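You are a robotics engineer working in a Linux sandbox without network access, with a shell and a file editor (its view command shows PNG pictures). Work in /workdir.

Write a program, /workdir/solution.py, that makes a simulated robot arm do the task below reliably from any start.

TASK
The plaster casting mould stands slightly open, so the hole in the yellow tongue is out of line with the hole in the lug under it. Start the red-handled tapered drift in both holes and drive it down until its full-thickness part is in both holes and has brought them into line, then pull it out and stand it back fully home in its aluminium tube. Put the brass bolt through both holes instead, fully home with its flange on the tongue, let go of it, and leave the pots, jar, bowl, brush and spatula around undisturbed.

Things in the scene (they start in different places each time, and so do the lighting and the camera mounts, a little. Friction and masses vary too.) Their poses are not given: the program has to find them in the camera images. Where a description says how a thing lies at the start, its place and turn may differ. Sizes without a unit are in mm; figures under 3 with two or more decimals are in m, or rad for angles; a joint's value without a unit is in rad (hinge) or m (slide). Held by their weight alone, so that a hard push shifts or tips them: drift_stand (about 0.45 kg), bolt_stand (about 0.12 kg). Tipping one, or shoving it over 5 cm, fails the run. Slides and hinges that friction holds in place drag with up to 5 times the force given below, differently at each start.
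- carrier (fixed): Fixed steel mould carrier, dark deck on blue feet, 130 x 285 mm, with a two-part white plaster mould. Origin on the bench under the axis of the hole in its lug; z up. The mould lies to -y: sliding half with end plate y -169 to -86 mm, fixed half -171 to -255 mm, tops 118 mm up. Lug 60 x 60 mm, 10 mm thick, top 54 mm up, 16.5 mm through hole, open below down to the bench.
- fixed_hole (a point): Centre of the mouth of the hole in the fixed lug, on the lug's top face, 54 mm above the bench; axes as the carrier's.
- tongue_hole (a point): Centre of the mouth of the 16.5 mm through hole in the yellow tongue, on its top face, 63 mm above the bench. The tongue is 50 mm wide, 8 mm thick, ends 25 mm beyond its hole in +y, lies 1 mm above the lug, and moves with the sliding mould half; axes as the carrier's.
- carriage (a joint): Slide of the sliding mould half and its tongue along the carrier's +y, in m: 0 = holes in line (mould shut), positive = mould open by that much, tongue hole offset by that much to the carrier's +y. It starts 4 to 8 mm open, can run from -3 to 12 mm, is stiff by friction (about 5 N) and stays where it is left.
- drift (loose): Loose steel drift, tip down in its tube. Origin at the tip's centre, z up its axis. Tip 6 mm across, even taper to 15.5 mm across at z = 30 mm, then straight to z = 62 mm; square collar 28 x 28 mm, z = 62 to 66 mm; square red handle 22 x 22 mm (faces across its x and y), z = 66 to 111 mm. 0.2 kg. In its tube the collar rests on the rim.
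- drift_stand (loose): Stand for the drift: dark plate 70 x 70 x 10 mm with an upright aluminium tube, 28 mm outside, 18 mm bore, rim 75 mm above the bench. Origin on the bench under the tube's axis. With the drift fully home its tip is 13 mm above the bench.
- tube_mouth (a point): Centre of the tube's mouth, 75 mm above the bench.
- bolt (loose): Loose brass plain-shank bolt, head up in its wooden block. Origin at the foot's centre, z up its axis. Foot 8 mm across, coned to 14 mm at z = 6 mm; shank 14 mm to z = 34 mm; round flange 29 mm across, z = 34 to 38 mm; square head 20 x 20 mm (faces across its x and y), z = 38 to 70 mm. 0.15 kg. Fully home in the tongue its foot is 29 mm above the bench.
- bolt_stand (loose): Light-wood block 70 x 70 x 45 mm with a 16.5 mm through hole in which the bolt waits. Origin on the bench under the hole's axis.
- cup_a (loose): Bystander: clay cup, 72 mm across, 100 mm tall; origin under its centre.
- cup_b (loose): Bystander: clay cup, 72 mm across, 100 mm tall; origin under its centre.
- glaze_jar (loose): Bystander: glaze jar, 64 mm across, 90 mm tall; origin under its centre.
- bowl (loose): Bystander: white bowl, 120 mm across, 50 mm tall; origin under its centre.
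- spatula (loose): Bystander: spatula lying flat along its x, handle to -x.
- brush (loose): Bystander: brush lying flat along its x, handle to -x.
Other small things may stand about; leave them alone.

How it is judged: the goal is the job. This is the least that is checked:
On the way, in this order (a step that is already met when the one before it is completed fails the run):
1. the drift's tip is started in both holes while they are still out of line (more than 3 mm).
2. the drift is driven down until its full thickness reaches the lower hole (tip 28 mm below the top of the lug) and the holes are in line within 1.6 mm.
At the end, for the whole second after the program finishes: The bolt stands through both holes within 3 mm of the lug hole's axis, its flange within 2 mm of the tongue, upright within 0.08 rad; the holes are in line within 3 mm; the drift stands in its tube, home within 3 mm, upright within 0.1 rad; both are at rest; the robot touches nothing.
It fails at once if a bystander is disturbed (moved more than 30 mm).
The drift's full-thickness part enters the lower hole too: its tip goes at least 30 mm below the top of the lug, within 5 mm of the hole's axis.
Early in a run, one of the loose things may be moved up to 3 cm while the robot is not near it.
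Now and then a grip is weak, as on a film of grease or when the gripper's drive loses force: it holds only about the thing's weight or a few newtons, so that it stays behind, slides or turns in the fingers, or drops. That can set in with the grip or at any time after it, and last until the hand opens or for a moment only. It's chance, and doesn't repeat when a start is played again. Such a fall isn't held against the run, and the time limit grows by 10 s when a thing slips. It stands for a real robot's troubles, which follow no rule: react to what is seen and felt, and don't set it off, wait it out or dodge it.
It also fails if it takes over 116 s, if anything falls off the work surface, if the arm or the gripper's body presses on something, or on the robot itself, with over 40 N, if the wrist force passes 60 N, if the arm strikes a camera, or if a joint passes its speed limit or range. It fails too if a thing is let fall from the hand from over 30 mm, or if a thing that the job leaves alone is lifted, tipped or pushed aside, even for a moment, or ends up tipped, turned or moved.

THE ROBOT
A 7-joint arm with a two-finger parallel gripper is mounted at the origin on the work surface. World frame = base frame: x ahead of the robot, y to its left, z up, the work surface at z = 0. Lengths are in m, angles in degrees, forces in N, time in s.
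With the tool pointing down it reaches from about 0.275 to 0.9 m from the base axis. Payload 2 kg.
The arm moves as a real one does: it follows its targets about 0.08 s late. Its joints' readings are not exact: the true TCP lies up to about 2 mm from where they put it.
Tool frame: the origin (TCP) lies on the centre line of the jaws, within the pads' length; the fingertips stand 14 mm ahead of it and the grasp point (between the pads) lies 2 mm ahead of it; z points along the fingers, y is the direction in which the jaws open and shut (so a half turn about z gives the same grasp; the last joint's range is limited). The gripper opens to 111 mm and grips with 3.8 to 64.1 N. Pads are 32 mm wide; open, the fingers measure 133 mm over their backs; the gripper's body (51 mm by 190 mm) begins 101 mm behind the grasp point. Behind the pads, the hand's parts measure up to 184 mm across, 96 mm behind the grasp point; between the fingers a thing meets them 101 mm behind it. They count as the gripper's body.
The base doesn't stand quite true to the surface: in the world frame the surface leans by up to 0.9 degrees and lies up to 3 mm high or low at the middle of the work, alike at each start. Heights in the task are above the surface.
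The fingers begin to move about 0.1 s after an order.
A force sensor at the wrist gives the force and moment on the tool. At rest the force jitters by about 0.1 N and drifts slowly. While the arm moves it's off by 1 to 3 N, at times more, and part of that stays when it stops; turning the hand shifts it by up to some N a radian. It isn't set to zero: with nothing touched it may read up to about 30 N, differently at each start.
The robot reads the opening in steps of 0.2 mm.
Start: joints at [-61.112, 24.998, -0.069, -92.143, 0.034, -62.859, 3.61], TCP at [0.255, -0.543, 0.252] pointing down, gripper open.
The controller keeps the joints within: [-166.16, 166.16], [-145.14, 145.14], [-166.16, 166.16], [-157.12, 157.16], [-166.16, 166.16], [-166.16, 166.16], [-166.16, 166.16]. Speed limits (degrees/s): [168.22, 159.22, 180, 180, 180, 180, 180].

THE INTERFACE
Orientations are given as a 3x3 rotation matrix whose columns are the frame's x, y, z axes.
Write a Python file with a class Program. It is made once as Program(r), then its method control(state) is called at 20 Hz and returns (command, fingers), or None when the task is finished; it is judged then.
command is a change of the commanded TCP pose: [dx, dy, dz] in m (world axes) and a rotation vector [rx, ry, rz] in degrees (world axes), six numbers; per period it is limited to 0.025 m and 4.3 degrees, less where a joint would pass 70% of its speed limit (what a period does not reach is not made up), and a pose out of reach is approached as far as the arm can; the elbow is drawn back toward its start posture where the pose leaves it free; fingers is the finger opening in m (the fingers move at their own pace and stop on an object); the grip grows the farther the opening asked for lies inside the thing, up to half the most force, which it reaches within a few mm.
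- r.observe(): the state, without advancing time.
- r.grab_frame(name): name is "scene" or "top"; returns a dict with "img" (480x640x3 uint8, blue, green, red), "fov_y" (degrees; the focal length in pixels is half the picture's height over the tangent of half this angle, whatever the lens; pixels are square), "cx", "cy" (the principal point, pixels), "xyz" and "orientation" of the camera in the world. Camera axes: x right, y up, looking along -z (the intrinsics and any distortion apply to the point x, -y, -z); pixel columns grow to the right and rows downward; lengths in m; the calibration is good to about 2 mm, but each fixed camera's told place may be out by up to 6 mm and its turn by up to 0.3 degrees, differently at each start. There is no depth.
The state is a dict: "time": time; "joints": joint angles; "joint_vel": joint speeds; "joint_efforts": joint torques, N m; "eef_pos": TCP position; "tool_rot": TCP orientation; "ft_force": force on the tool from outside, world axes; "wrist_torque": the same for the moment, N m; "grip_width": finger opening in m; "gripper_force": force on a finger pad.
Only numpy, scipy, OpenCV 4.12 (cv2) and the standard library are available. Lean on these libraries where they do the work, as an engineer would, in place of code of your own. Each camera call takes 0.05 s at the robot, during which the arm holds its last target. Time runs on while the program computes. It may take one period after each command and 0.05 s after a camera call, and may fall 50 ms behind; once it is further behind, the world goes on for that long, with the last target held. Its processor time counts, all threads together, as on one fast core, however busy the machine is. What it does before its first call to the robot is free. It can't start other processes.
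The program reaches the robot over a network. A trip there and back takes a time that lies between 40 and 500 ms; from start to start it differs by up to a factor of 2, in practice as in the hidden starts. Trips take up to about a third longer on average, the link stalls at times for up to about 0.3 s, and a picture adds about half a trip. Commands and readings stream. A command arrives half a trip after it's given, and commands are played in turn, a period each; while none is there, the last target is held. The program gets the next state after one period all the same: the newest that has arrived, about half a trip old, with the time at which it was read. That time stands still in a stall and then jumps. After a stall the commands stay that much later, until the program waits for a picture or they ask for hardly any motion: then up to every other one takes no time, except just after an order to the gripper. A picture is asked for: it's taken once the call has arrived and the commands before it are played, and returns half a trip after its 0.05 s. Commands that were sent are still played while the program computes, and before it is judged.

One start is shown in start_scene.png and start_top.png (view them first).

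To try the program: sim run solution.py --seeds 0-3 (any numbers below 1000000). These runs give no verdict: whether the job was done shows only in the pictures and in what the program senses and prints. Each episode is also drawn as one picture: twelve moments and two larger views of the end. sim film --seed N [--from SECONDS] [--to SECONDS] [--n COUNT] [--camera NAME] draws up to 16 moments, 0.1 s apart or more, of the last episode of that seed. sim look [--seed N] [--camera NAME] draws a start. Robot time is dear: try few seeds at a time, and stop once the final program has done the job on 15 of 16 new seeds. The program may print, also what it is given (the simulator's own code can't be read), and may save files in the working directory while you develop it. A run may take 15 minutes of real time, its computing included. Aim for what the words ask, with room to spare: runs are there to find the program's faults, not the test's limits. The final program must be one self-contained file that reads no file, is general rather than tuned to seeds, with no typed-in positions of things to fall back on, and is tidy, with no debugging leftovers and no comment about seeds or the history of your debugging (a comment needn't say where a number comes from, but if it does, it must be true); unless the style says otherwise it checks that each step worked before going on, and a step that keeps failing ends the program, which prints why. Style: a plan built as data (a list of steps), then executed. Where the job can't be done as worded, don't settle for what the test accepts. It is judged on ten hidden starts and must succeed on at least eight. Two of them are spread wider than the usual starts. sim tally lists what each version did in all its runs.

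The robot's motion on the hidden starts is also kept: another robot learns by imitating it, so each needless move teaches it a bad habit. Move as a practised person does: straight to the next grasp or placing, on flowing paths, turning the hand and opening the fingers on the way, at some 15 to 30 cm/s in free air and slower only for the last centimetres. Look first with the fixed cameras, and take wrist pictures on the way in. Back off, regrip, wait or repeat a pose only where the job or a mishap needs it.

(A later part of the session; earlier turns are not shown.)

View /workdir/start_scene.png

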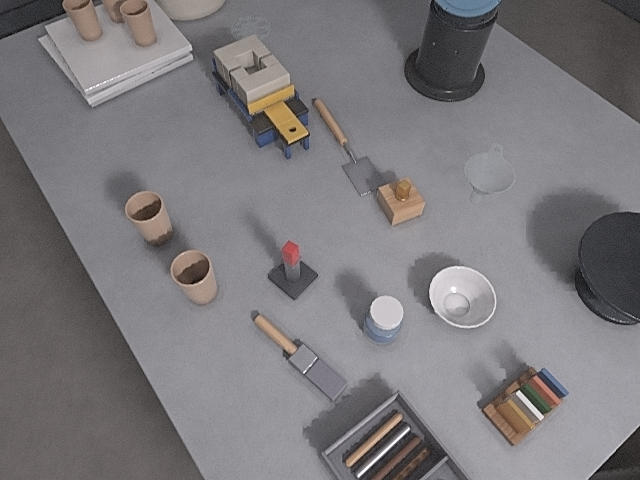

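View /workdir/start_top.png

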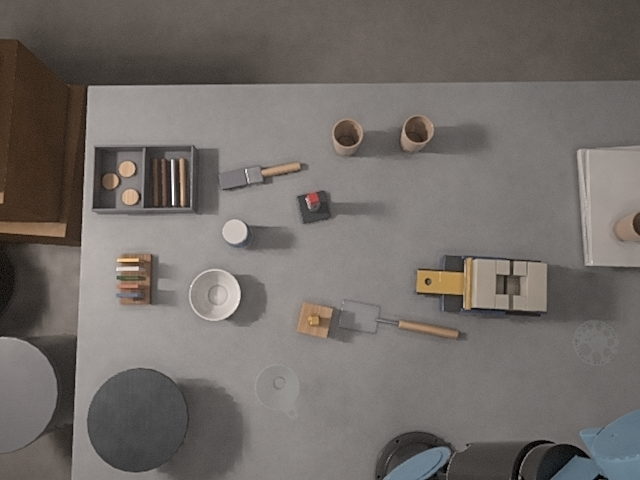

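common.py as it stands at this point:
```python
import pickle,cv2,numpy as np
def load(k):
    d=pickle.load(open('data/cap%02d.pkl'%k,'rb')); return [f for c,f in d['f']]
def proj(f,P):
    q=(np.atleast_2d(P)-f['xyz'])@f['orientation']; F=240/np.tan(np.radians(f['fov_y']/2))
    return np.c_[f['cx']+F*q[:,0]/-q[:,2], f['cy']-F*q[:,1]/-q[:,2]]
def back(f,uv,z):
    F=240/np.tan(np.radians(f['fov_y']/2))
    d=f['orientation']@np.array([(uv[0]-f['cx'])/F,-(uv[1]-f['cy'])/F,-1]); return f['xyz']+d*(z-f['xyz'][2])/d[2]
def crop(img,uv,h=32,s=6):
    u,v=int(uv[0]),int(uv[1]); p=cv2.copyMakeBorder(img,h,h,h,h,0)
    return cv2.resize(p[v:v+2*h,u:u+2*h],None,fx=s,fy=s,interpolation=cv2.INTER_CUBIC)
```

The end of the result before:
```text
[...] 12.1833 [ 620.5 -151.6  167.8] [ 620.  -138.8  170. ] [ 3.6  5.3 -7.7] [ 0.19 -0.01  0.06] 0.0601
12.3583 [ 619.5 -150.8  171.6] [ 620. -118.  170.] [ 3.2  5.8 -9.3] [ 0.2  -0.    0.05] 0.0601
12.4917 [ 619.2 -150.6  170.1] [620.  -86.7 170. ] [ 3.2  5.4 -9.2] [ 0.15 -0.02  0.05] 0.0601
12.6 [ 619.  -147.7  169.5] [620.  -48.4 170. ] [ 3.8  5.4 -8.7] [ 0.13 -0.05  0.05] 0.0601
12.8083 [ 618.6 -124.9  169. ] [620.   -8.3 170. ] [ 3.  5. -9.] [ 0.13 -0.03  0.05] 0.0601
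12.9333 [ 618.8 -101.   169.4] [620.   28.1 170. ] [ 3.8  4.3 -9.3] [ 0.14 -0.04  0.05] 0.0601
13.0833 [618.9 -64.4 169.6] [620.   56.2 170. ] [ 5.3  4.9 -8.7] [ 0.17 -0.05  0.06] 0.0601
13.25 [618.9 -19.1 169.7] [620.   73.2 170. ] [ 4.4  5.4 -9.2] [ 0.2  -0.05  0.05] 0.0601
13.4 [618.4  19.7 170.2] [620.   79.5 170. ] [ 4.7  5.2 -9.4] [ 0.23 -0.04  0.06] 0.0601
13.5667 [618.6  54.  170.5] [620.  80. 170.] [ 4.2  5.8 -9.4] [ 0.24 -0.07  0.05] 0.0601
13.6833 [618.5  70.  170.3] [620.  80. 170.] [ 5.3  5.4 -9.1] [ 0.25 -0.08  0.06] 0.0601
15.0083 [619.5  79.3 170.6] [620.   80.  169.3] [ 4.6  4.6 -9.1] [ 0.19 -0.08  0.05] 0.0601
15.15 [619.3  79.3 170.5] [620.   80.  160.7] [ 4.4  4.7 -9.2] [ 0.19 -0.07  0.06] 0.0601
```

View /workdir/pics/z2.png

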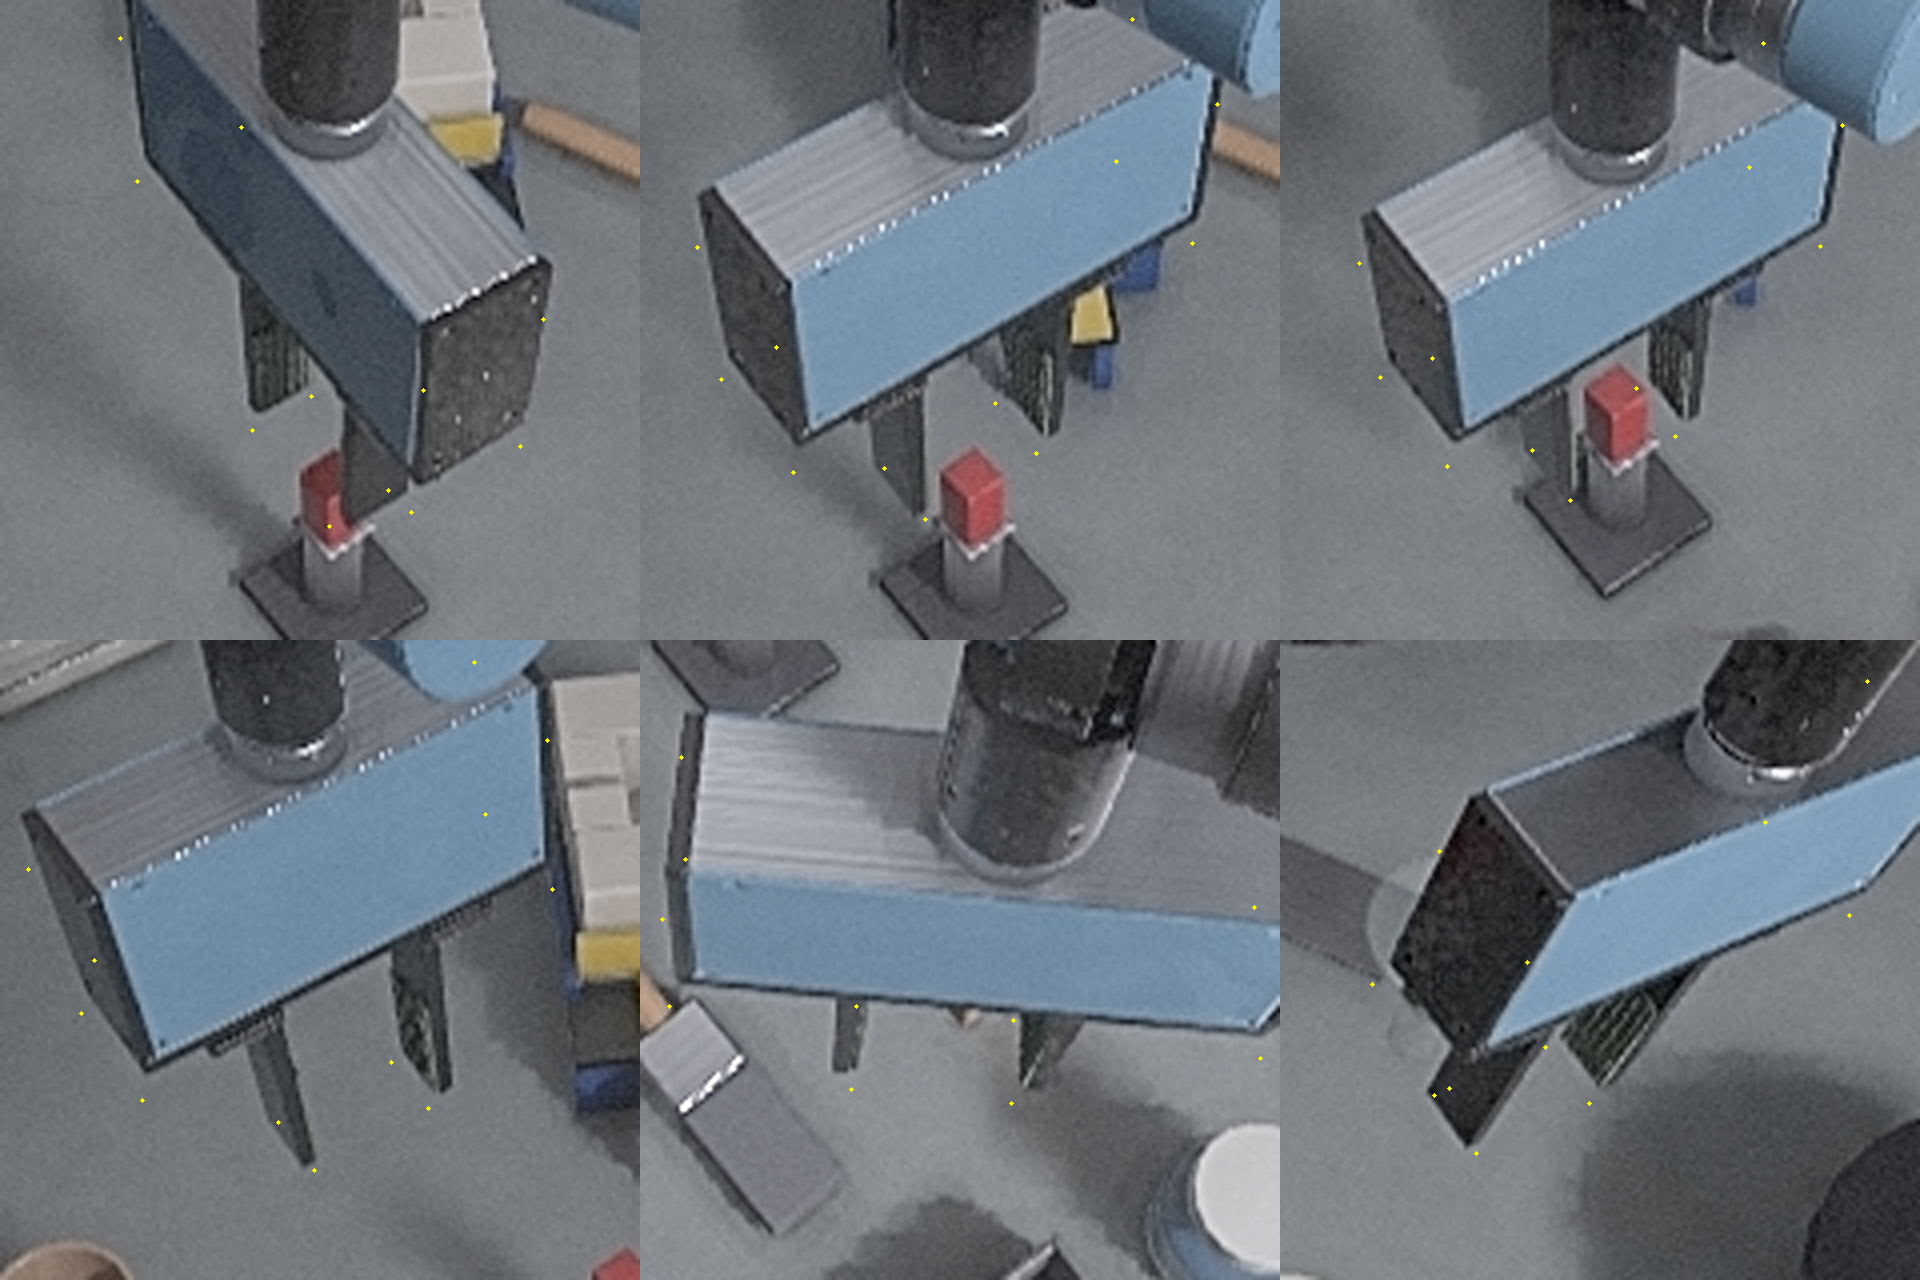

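```bash
cd /workdir; cat > per.py <<'E'
import itertools
import cv2
import numpy as np
from scipy.optimize import least_squares
from scipy.spatial.transform import Rotation

cv2.setNumThreads(1)
MM = 1e-3
BENCH_POINT = np.array([0.5, 0.2, 0.0017])
BENCH_SLOPE = np.array([-0.0110, 0.0038])
BENCH_ROT = Rotation.from_rotvec([BENCH_SLOPE[1], -BENCH_SLOPE[0], 0.0]).as_matrix()
BENCH_ORIGIN = BENCH_POINT - BENCH_ROT @ [*BENCH_POINT[:2], 0.0]

RED = np.float32([-0.3, -0.7, 1.0])
WARM = np.float32([-1.0, 0.0, 1.0])
YELLOW = np.float32([-1.0, 1.0, 0.0])
BLUE = -WARM
BRIGHT = np.float32([1, 1, 1]) / 3

def turn(yaw):
    c, s = np.cos(yaw), np.sin(yaw)
    return np.array([[c, -s, 0.0], [s, c, 0.0], [0.0, 0.0, 1.0]])

def box(xs, ys, zs):
    return np.array(list(itertools.product(xs, ys, zs))) * MM

def ring(radius, z, n=16):
    a = np.linspace(0, 2 * np.pi, n, endpoint=False)
    return np.c_[radius * np.cos(a), radius * np.sin(a), np.full(n, z)] * MM

def placed(points, pose):
    return points @ turn(pose[2]).T + [pose[0], pose[1], 0.0]

class Picture:
    def __init__(self, name, frame):
        self.name = name
        self.img = frame["img"].astype(np.float32)
        self.focal = self.img.shape[0] / 2 / np.tan(np.radians(frame["fov_y"] / 2))
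        self.centre = np.array([frame["cx"], frame["cy"]])
        self.told_pos = BENCH_ROT.T @ (np.asarray(frame["xyz"]) - BENCH_ORIGIN)
        self.told_rot = BENCH_ROT.T @ np.asarray(frame["orientation"])
        self.correct(np.zeros(6))

    def correct(self, error):
        self.pos = self.told_pos + error[:3]
        self.rot = cv2.Rodrigues(np.asarray(error[3:], float))[0] @ self.told_rot

    def project(self, points):
        q = (points - self.pos) @ self.rot
        return self.centre + self.focal * q[..., :2] * [-1, 1] / q[..., 2:]

    def sample(self, pixels, interpolation=cv2.INTER_CUBIC):
        return cv2.remap(self.img, pixels.astype(np.float32), None, interpolation, borderMode=cv2.BORDER_REPLICATE)

    def plan_view(self, grid, z):
        return self.sample(self.project(np.dstack([grid, np.full(grid.shape[:2], z)])), cv2.INTER_LINEAR)

    def fit(self, shapes, colours, x, scale, reaches=(3.0, 2.0, 1.5, 1.5)):
        x, scale = np.array(x, float), np.asarray(scale, float)
        start = x.copy()
        for reach in reaches:
            def corners(v):
                return self.project(np.vstack(shapes(v)))
            parts, now = shapes(x), corners(x)
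            mix, normals, weights, first = [], [], [], 0
            for part, colour in zip(parts, colours):
                hull = first + cv2.convexHull(now[first:first + len(part)].astype(np.float32), returnPoints=False)[:, 0]
                first += len(part)
                for i, j in zip(hull, np.roll(hull, -1)):
                    side = now[j] - now[i]
                    length = np.hypot(*side)
                    n = max(1, int(length / 1.5))
                    t = (np.arange(n) + 0.5) / n
                    rows = np.zeros((n, len(now)))
                    rows[:, i], rows[:, j] = 1 - t, t
                    mix.append(rows)
                    normals.append(np.tile([side[1] / length, -side[0] / length], (n, 1)))
                    weights.append(np.tile(colour, (n, 1)))
            mix, normals, weights = np.vstack(mix), np.vstack(normals), np.vstack(weights)
            steps = np.arange(-reach - 0.8, reach + 0.85, 0.1)
            profile = np.einsum("nsc,nc->ns", self.sample((mix @ now)[:, None] + normals[:, None] * steps[:, None]), weights)
            drop = profile[:, :-16] - profile[:, 16:]
            peak, strength = drop.argmax(1), drop.max(1)
            offset = steps[8:-8][peak]
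            trust = np.clip((strength - 6) / 14, 0, 1) * (abs(offset) < reach - 0.05)
            jac = np.stack([((mix @ (corners(x + d) - now)) * normals).sum(1) for d in np.diag(scale * 1e-3)], 1) * 1e3
            done = (x - start) / scale
            step, w = np.zeros(len(x)), trust
            for _ in range(6):
                step = np.linalg.solve((jac.T * w) @ jac + np.eye(len(x)), (jac.T * w) @ offset - done)
                miss = offset - jac @ step
                w = trust / (1 + (miss / (0.25 * reach)) ** 2)
            x = x + step * scale
        self.dbg = (mix @ now + normals * offset[:, None], w, miss)
        return x, float(np.mean(trust * (abs(miss) < 0.7)))

CELL = 2 * MM
def plan_grid(xs, ys):
    return np.dstack(np.meshgrid(np.arange(*xs, CELL), np.arange(*ys, CELL), indexing="ij"))

def kernel(outer, inner=-1):
    n = int(outer * MM / CELL)
    r = np.hypot(*np.mgrid[-n:n + 1, -n:n + 1]) * CELL / MM
    return ((r <= outer) & (r > inner)).astype(np.uint8)

def mean(plane, outer, inner=-1):
    k = kernel(outer, inner)
    return cv2.filter2D(plane, -1, k.astype(np.float32) / k.sum())

def handle_cue(view):
    red = view[..., 2] - 1.6 * view[..., 1] + 0.3*view[...,0]
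    red = np.maximum(red,0)
    return mean(red, 11) - mean(np.maximum(view @ WARM, 0), 45, 32)

def hole_cue(view):
    yellow = view @ YELLOW
    return cv2.erode(yellow, kernel(20, 15)) - mean(yellow, 5)

def block_cue(view):
    warm = view @ WARM
    warm = np.clip(warm, 0, 50)
    return mean(warm, 33) - 1.5*mean(warm, 62, 52) + .5*cv2.erode(warm, kernel(30,22))

def spot(pics, grid, z, cue):
    maps = [cue(p.plan_view(grid, z)) for p in pics]
    slack = kernel(14)
    joint = np.min([cv2.dilate(m, slack) for m in maps], 0) + 0.2 * maps[0]
    best = np.unravel_index(joint.argmax(), joint.shape)
    near = np.linalg.norm(grid - grid[best], axis=2) < 22 * MM
    spot.dbg=(joint[best], joint[np.linalg.norm(grid - grid[best], axis=2) > 70 * MM].max())
    return [grid[near][m[near].argmax()] for m in maps], joint[best]
E
cat > t1.py <<'E'
from per import *
from common import load
import time
G=plan_grid((.22,.85),(-.3,.62))
rows=[]
for k in range(12):
    fr=load(k); pics=[Picture(n,f) for n,f in zip(('top','scene'),fr)]
    t0=time.time(); s='%2d'%k
    for z,cue in ((.11,handle_cue),(.063,hole_cue),(.04,block_cue)):
        p,q=spot(pics,G,z,cue); s+=' | %s %s %.0f/%.0f'%((p[0]*1e3).round(),((p[1]-p[0])*1e3).round(),*spot.dbg)
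        if cue is hole_cue: hole=p
    print(s,round(time.time()-t0,2))
    # tongue
    top=pics[0]; a=np.radians(np.arange(0,360,3)); strip=box((-20,0,20),(-30,-45,-60,-72),(63,))
    sc=(top.sample(top.project(np.array([placed(strip,[*hole[0],y]) for y in a])))@YELLOW).mean(1)
    pose,q=top.fit(lambda v:[placed(box((-25,25),(-60,25),(63,)),v),placed(ring(8.25,63),v)],[YELLOW,-YELLOW],[*hole[0],a[sc.argmax()]],[.01,.01,.3])
    p2,q2=pics[1].fit(lambda v:[placed(ring(8.25,63),[*v,0])],[-YELLOW],hole[1],[.01,.01])
    print('     ',pose.round(4),q,p2.round(4),q2)
    if k<6:
        g=np.dstack(np.meshgrid(np.arange(-80,80,.5),np.arange(-280,50,.5)))*MM
        r=[]
        for pic,ps,z in ((top,pose,.118),(top,pose,.054),(pics[1],[*p2,pose[2]],.118),(pics[1],[*p2,pose[2]],.054)):
            im=pic.sample(pic.project(placed(np.dstack([g,np.full(g.shape[:2],z)]),ps))).clip(0,255).astype(np.uint8)
            for y in range(-250,50,50): cv2.line(im,(0,(y+280)*2),(15,(y+280)*2),(0,0,255))
            r.append(im)
        rows.append(np.hstack(r))
cv2.imwrite('pics/z.png',np.vstack([rows[i] for i in (0,2,4)]))
E
python3 t1.py
```

View /workdir/pics/z.png

```text
 0 | [566. 206.] [-14.   0.] 66/-3 | [446. 112.] [-10.   0.] 52/6 | [560. 382.] [-10.   4.] 73/42 0.17
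      [0.4451 0.1122 5.7924] 0.7269923686981201 [0.4351 0.1116] 0.625
 1 | [576. 272.] [-10.   8.] 60/-0 | [486. 148.] [-6.  8.] 42/4 | [454. 326.] [-2.  8.] 70/42 0.16
      [0.4854 0.1476 5.8788] 0.7655019164085388 [0.479  0.1544] 0.5625
 2 | [580. 356.] [  6. -10.] 80/0 | [596. 144.] [10. -4.] 60/2 | [364. 376.] [14. -6.] 66/44 0.15
      [0.5945 0.1449 0.46  ] 0.6950534582138062 [0.6038 0.1381] 0.4375
 3 | [548. 382.] [-2.  0.] 72/0 | [618. -58.] [6. 4.] 38/12 | [566. 264.] [ 6. 10.] 75/43 0.16
      [ 0.6179 -0.0572  5.8612] 0.5816821455955505 [ 0.6229 -0.0565] 0.4447483718395233
 4 | [534. 158.] [0. 6.] 69/-2 | [434.  36.] [ 4. 10.] 41/3 | [632. 196.] [ 4. 10.] 76/47 0.16
      [0.4345 0.0369 0.0706] 0.7316367030143738 [0.4355 0.0422] 0.5
 5 | [442. 254.] [ 0. -2.] 71/-1 | [634.  46.] [6. 0.] 61/7 | [504. 378.] [4. 2.] 75/39 0.15
      [0.6338 0.0465 6.0713] 0.5846026539802551 [0.6376 0.0442] 0.4375
 6 | [502. 248.] [-8.  2.] 79/0 | [626.  52.] [-2.  6.] 45/9 | [380. 284.] [ 2. 12.] 76/43 0.15
      [0.6258 0.0516 6.0188] 0.6374226808547974 [0.6227 0.0553] 0.4796243906021118
 7 | [428. 198.] [4. 4.] 70/0 | [510. 110.] [6. 4.] 48/1 | [538. 264.] [8. 8.] 78/46 0.14
      [0.5099 0.1095 0.2913] 0.717236340045929 [0.5168 0.111 ] 0.42339473962783813
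 8 | [522. 280.] [2. 2.] 57/0 | [642. -48.] [6. 8.] 37/9 | [332. 320.] [8. 4.] 65/39 0.13
      [ 0.642  -0.0472  6.1606] 0.615341067314148 [ 0.648  -0.0405] 0.25
 9 | [562. 186.] [-6. 12.] 53/-0 | [496.  88.] [-8.  6.] 53/12 | [538. 340.] [-6.  4.] 59/38 0.14
      [0.4957 0.0887 0.2748] 0.6065577268600464 [0.4853 0.0905] 0.3483864963054657
10 | [508. 178.] [ 4. -2.] 58/-8 | [534. -58.] [6. 2.] 41/11 | [484. 328.] [10.  2.] 64/39 0.15
      [ 0.533  -0.0579  5.815 ] 0.6694914698600769 [ 0.5389 -0.0597] 0.428089439868927
11 | [412. 298.] [-2.  2.] 50/0 | [650.  96.] [4. 6.] 47/11 | [648. 200.] [ 6. 12.] 74/46 0.14
      [0.649  0.0957 5.9382] 0.7077430486679077 [0.6523 0.1008] 0.49639591574668884
```

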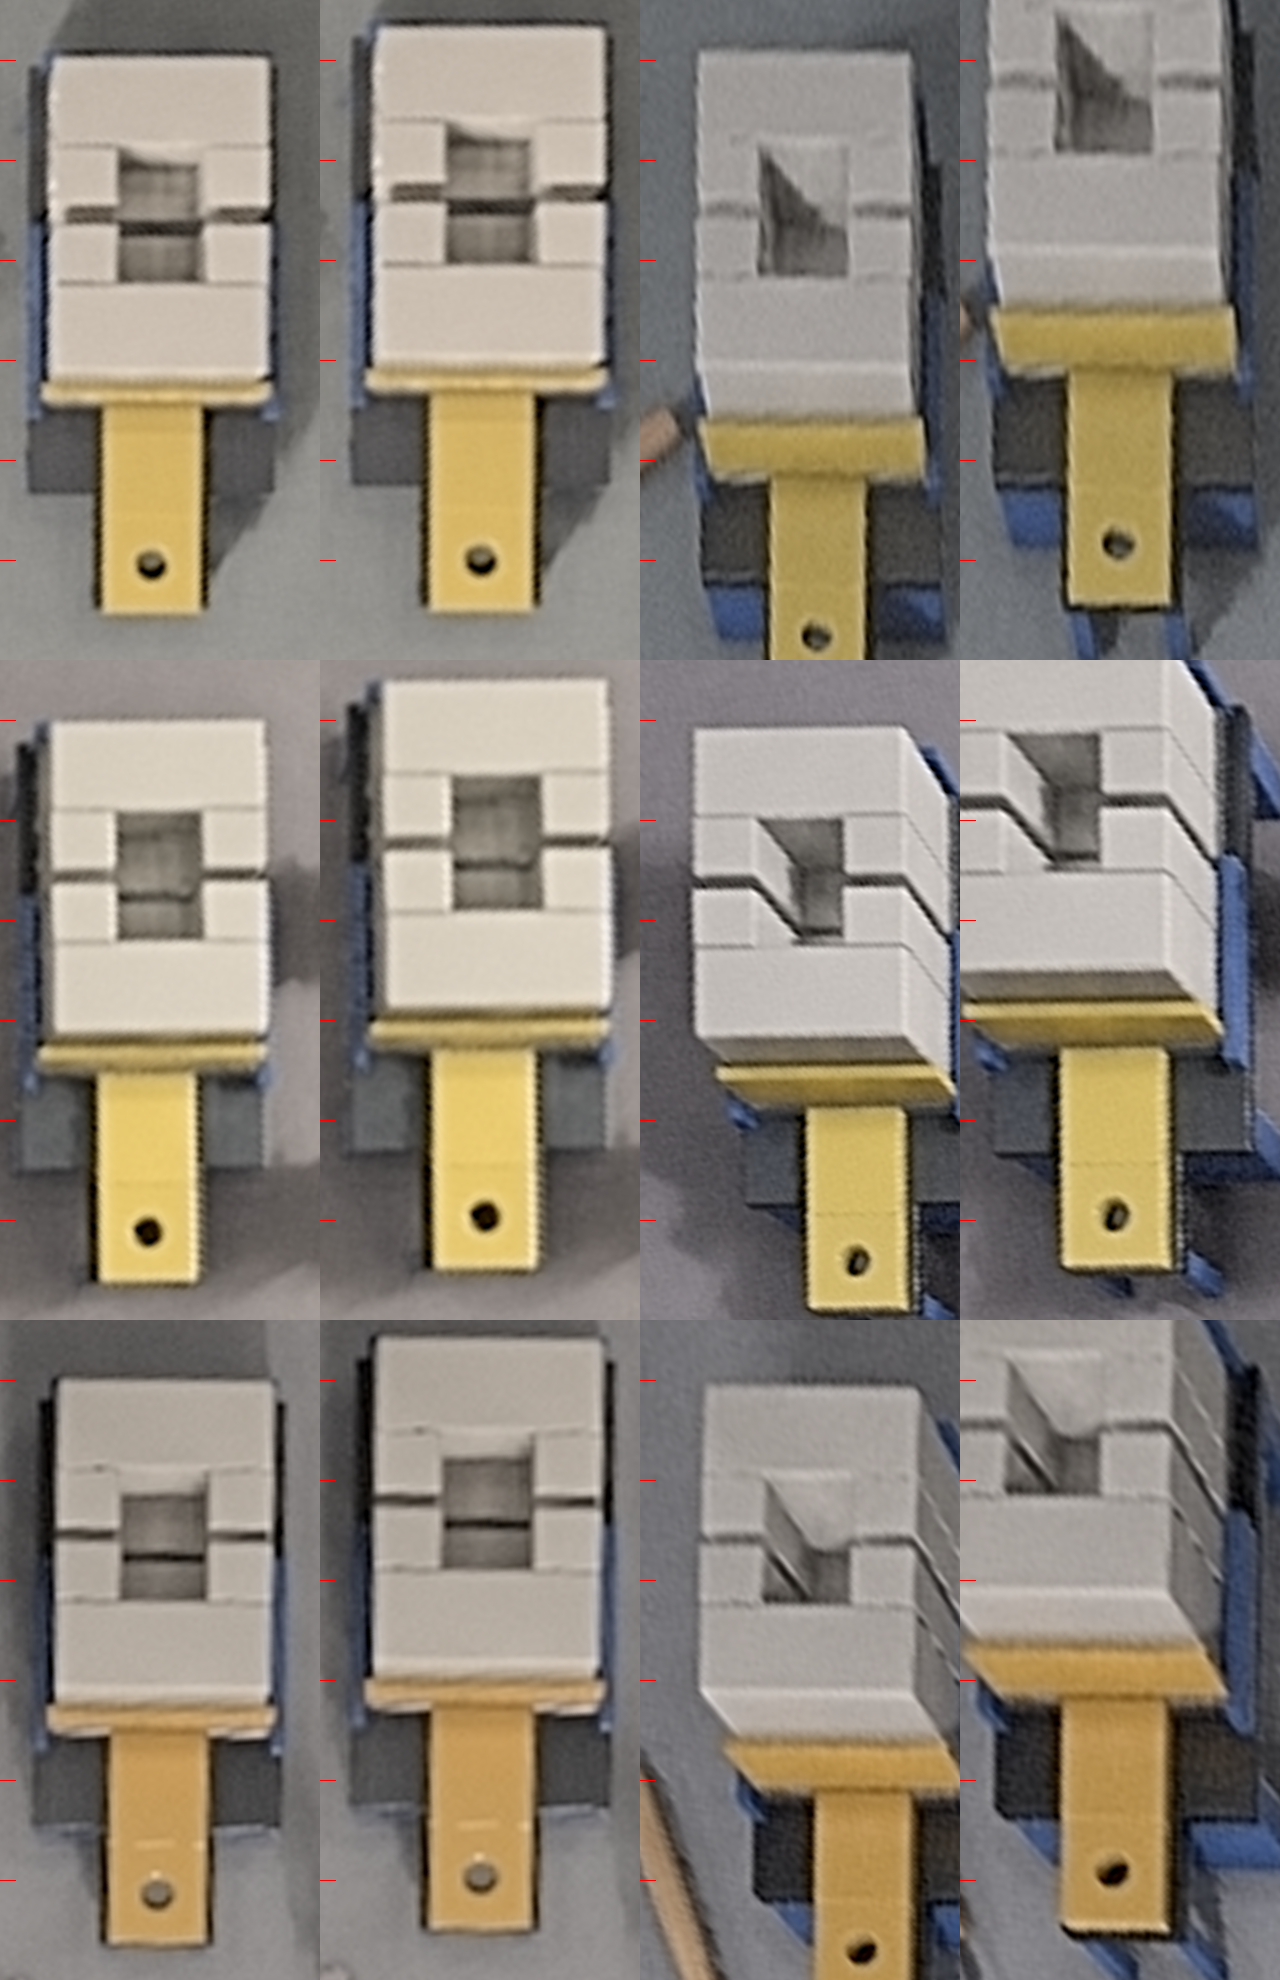

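```bash
cd /workdir; cat > t2.py <<'E'
from per import *
import pickle
from common import crop
out=pickle.load(open('data/ex1.pkl','rb'))[0]+pickle.load(open('data/ex2.pkl','rb'))[0]
use=[0,1,2,3,4,6,7,8,10]
pics=[Picture('scene',out[i][0][1]) for i in use]
T=[(BENCH_ROT.T@(out[i][1]['eef_pos']-BENCH_ORIGIN),BENCH_ROT.T@out[i][1]['tool_rot']) for i in use]
def panel(d,side): return box((side*d[0],),(-d[1],d[1]),(d[2],d[3]))
def finger(d,s,w=30): return np.vstack([box((-d[4],d[4]),(s*w,s*(w+d[5])),(14,)),box((-d[4],d[4]),(s*w,s*(w+d[6])),(-36,))])
d=np.array([25.5,91,-106,-200,16,5,8.]); e=np.zeros(6)
for it in range(5):
    obs=[]; ims=[]
    for pic,(p,R) in zip(pics,T):
        pic.correct(e); side=np.sign((pic.pos-p)@R[:,0])
        sh=lambda v:[(panel(d+np.r_[0,v[1:4],0,0,0]*1e3,side)+[0,v[0],0])@R.T+p]
        v,q=pic.fit(sh,[BLUE],np.zeros(4),[.02]*4,(8,4,2,1.5) if it==0 else (3,2,1.5)); D=[pic.dbg]
        o=[(lambda d,side=side:panel(d,side),pic.project(sh(v)[0]),1)]
        if it>0:
          for s in(-1,1):
            A=pic.rot[:,:2]
            sh=lambda v:[finger(d,s)@R.T+p+A@v]
            v,q=pic.fit(sh,[-BRIGHT],np.zeros(2),[.02]*2,(5,3,2,1.5) if it==1 else (3,2,1.5)); D.append(pic.dbg)
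            o.append((lambda d,s=s:finger(d,s)[:4].mean(0,keepdims=True),pic.project(sh(v)[0][:4].mean(0,keepdims=True)),1))
        obs.append(o)
        c=pic.project(p+[0,0,.09]).astype(int); im=crop(pic.img.astype(np.uint8),c,80,4)
        for pts,w,m in D:
            for u,ww in zip(pts,w):
                if ww>.3: q=(u-c+80.5)*4-.5; cv2.circle(im,(int(q[0]),int(q[1])),1,(0,255,255),-1)
        for s in(-1,1):
            for u in pic.project(finger(d,s)[:4]@R.T+p): q=(u-c+80.5)*4-.5; cv2.circle(im,(int(q[0]),int(q[1])),2,(0,0,255),-1)
        ims.append(im)
    def res(x):
        r=[x[:3]/.004*.3,x[3:6]/.003*.3,[(x[6]-25.5)/1]]; dd=np.r_[x[6:],d[4:]]
        for pic,(p,R),o in zip(pics,T,obs):
            pic.correct(x[:6])
            for f,uv,w in o: r.append((pic.project(f(dd)@R.T+p)-uv).ravel()*w)
        return np.concatenate(r)
    s=least_squares(res,np.r_[e,d[:4]],x_scale=[.001]*6+[1]*4,loss='soft_l1',f_scale=.4); e=s.x[:6]; d[:4]=s.x[6:]
    print((e*1e3).round(1),d.round(1),np.median(abs(s.fun)))
print(s.fun[7:].reshape(len(use),-1).round(1))
cv2.imwrite('pics/z2.png',np.vstack([np.hstack(ims[i:i+3]) for i in(0,3,6)]))
E
python3 t2.py
```

View /workdir/pics/z2.png

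```text
[ 1.1  5.4  0.  -5.  -3.5  3.1] [  25.    88.9 -116.3 -209.2   16.     5.     8. ] 0.3028314152784901
[ 1.   5.2 -3.1 -4.6 -4.   2.8] [  25.1   88.9 -113.4 -205.8   16.     5.     8. ] 0.408236201568684
[ 0.3  5.6 -4.3 -5.5 -4.6  3.3] [  25.1   88.8 -112.6 -205.    16.     5.     8. ] 0.4069646802153102
[ 0.4  5.7 -4.2 -5.6 -4.5  3.3] [  25.    88.9 -112.8 -205.1   16.     5.     8. ] 0.41281803427739305
[ 0.5  5.7 -4.4 -5.6 -4.3  3.4] [  25.    88.9 -112.5 -204.9   16.     5.     8. ] 0.41346579456194377
[[-0.1 -0.4 -0.   0.5 -0.1 -0.4  0.   0.5 -0.8 -0.5  0.6  0.9]
 [-0.1 -0.2 -0.2  1.   0.3  0.2  0.5  1.6 -0.8 -1.1  1.1  1.3]
 [-0.5 -2.1 -0.8  0.5 -0.5 -2.  -0.2  1.1 -0.5 -0.9  0.8  1.2]
 [ 0.2  0.1  0.1 -0.6  0.1  0.2  0.3 -0.6  2.  -0.8 -0.5  0.6]
 [ 0.1  0.1  0.  -0.5  0.3  0.   0.4 -0.6  1.8 -0.7 -0.8  0.3]
 [ 0.1  0.3 -0.3 -0.7 -0.3  0.6 -0.5 -0.4  1.  -0.9 -0.8  0.9]
 [ 0.2  0.3 -0.2 -1.   0.2  0.4  0.1 -1.   1.8 -0.4 -0.9 -0.1]
 [-0.1 -0.2 -0.   0.1  0.2 -0.2  0.   0.1  0.5  2.1  0.1  0.9]
 [-0.2  0.  -0.4  0.2 -0.  -0.  -0.2  0.2  2.4 -0.7 -0.1  0.4]]
```

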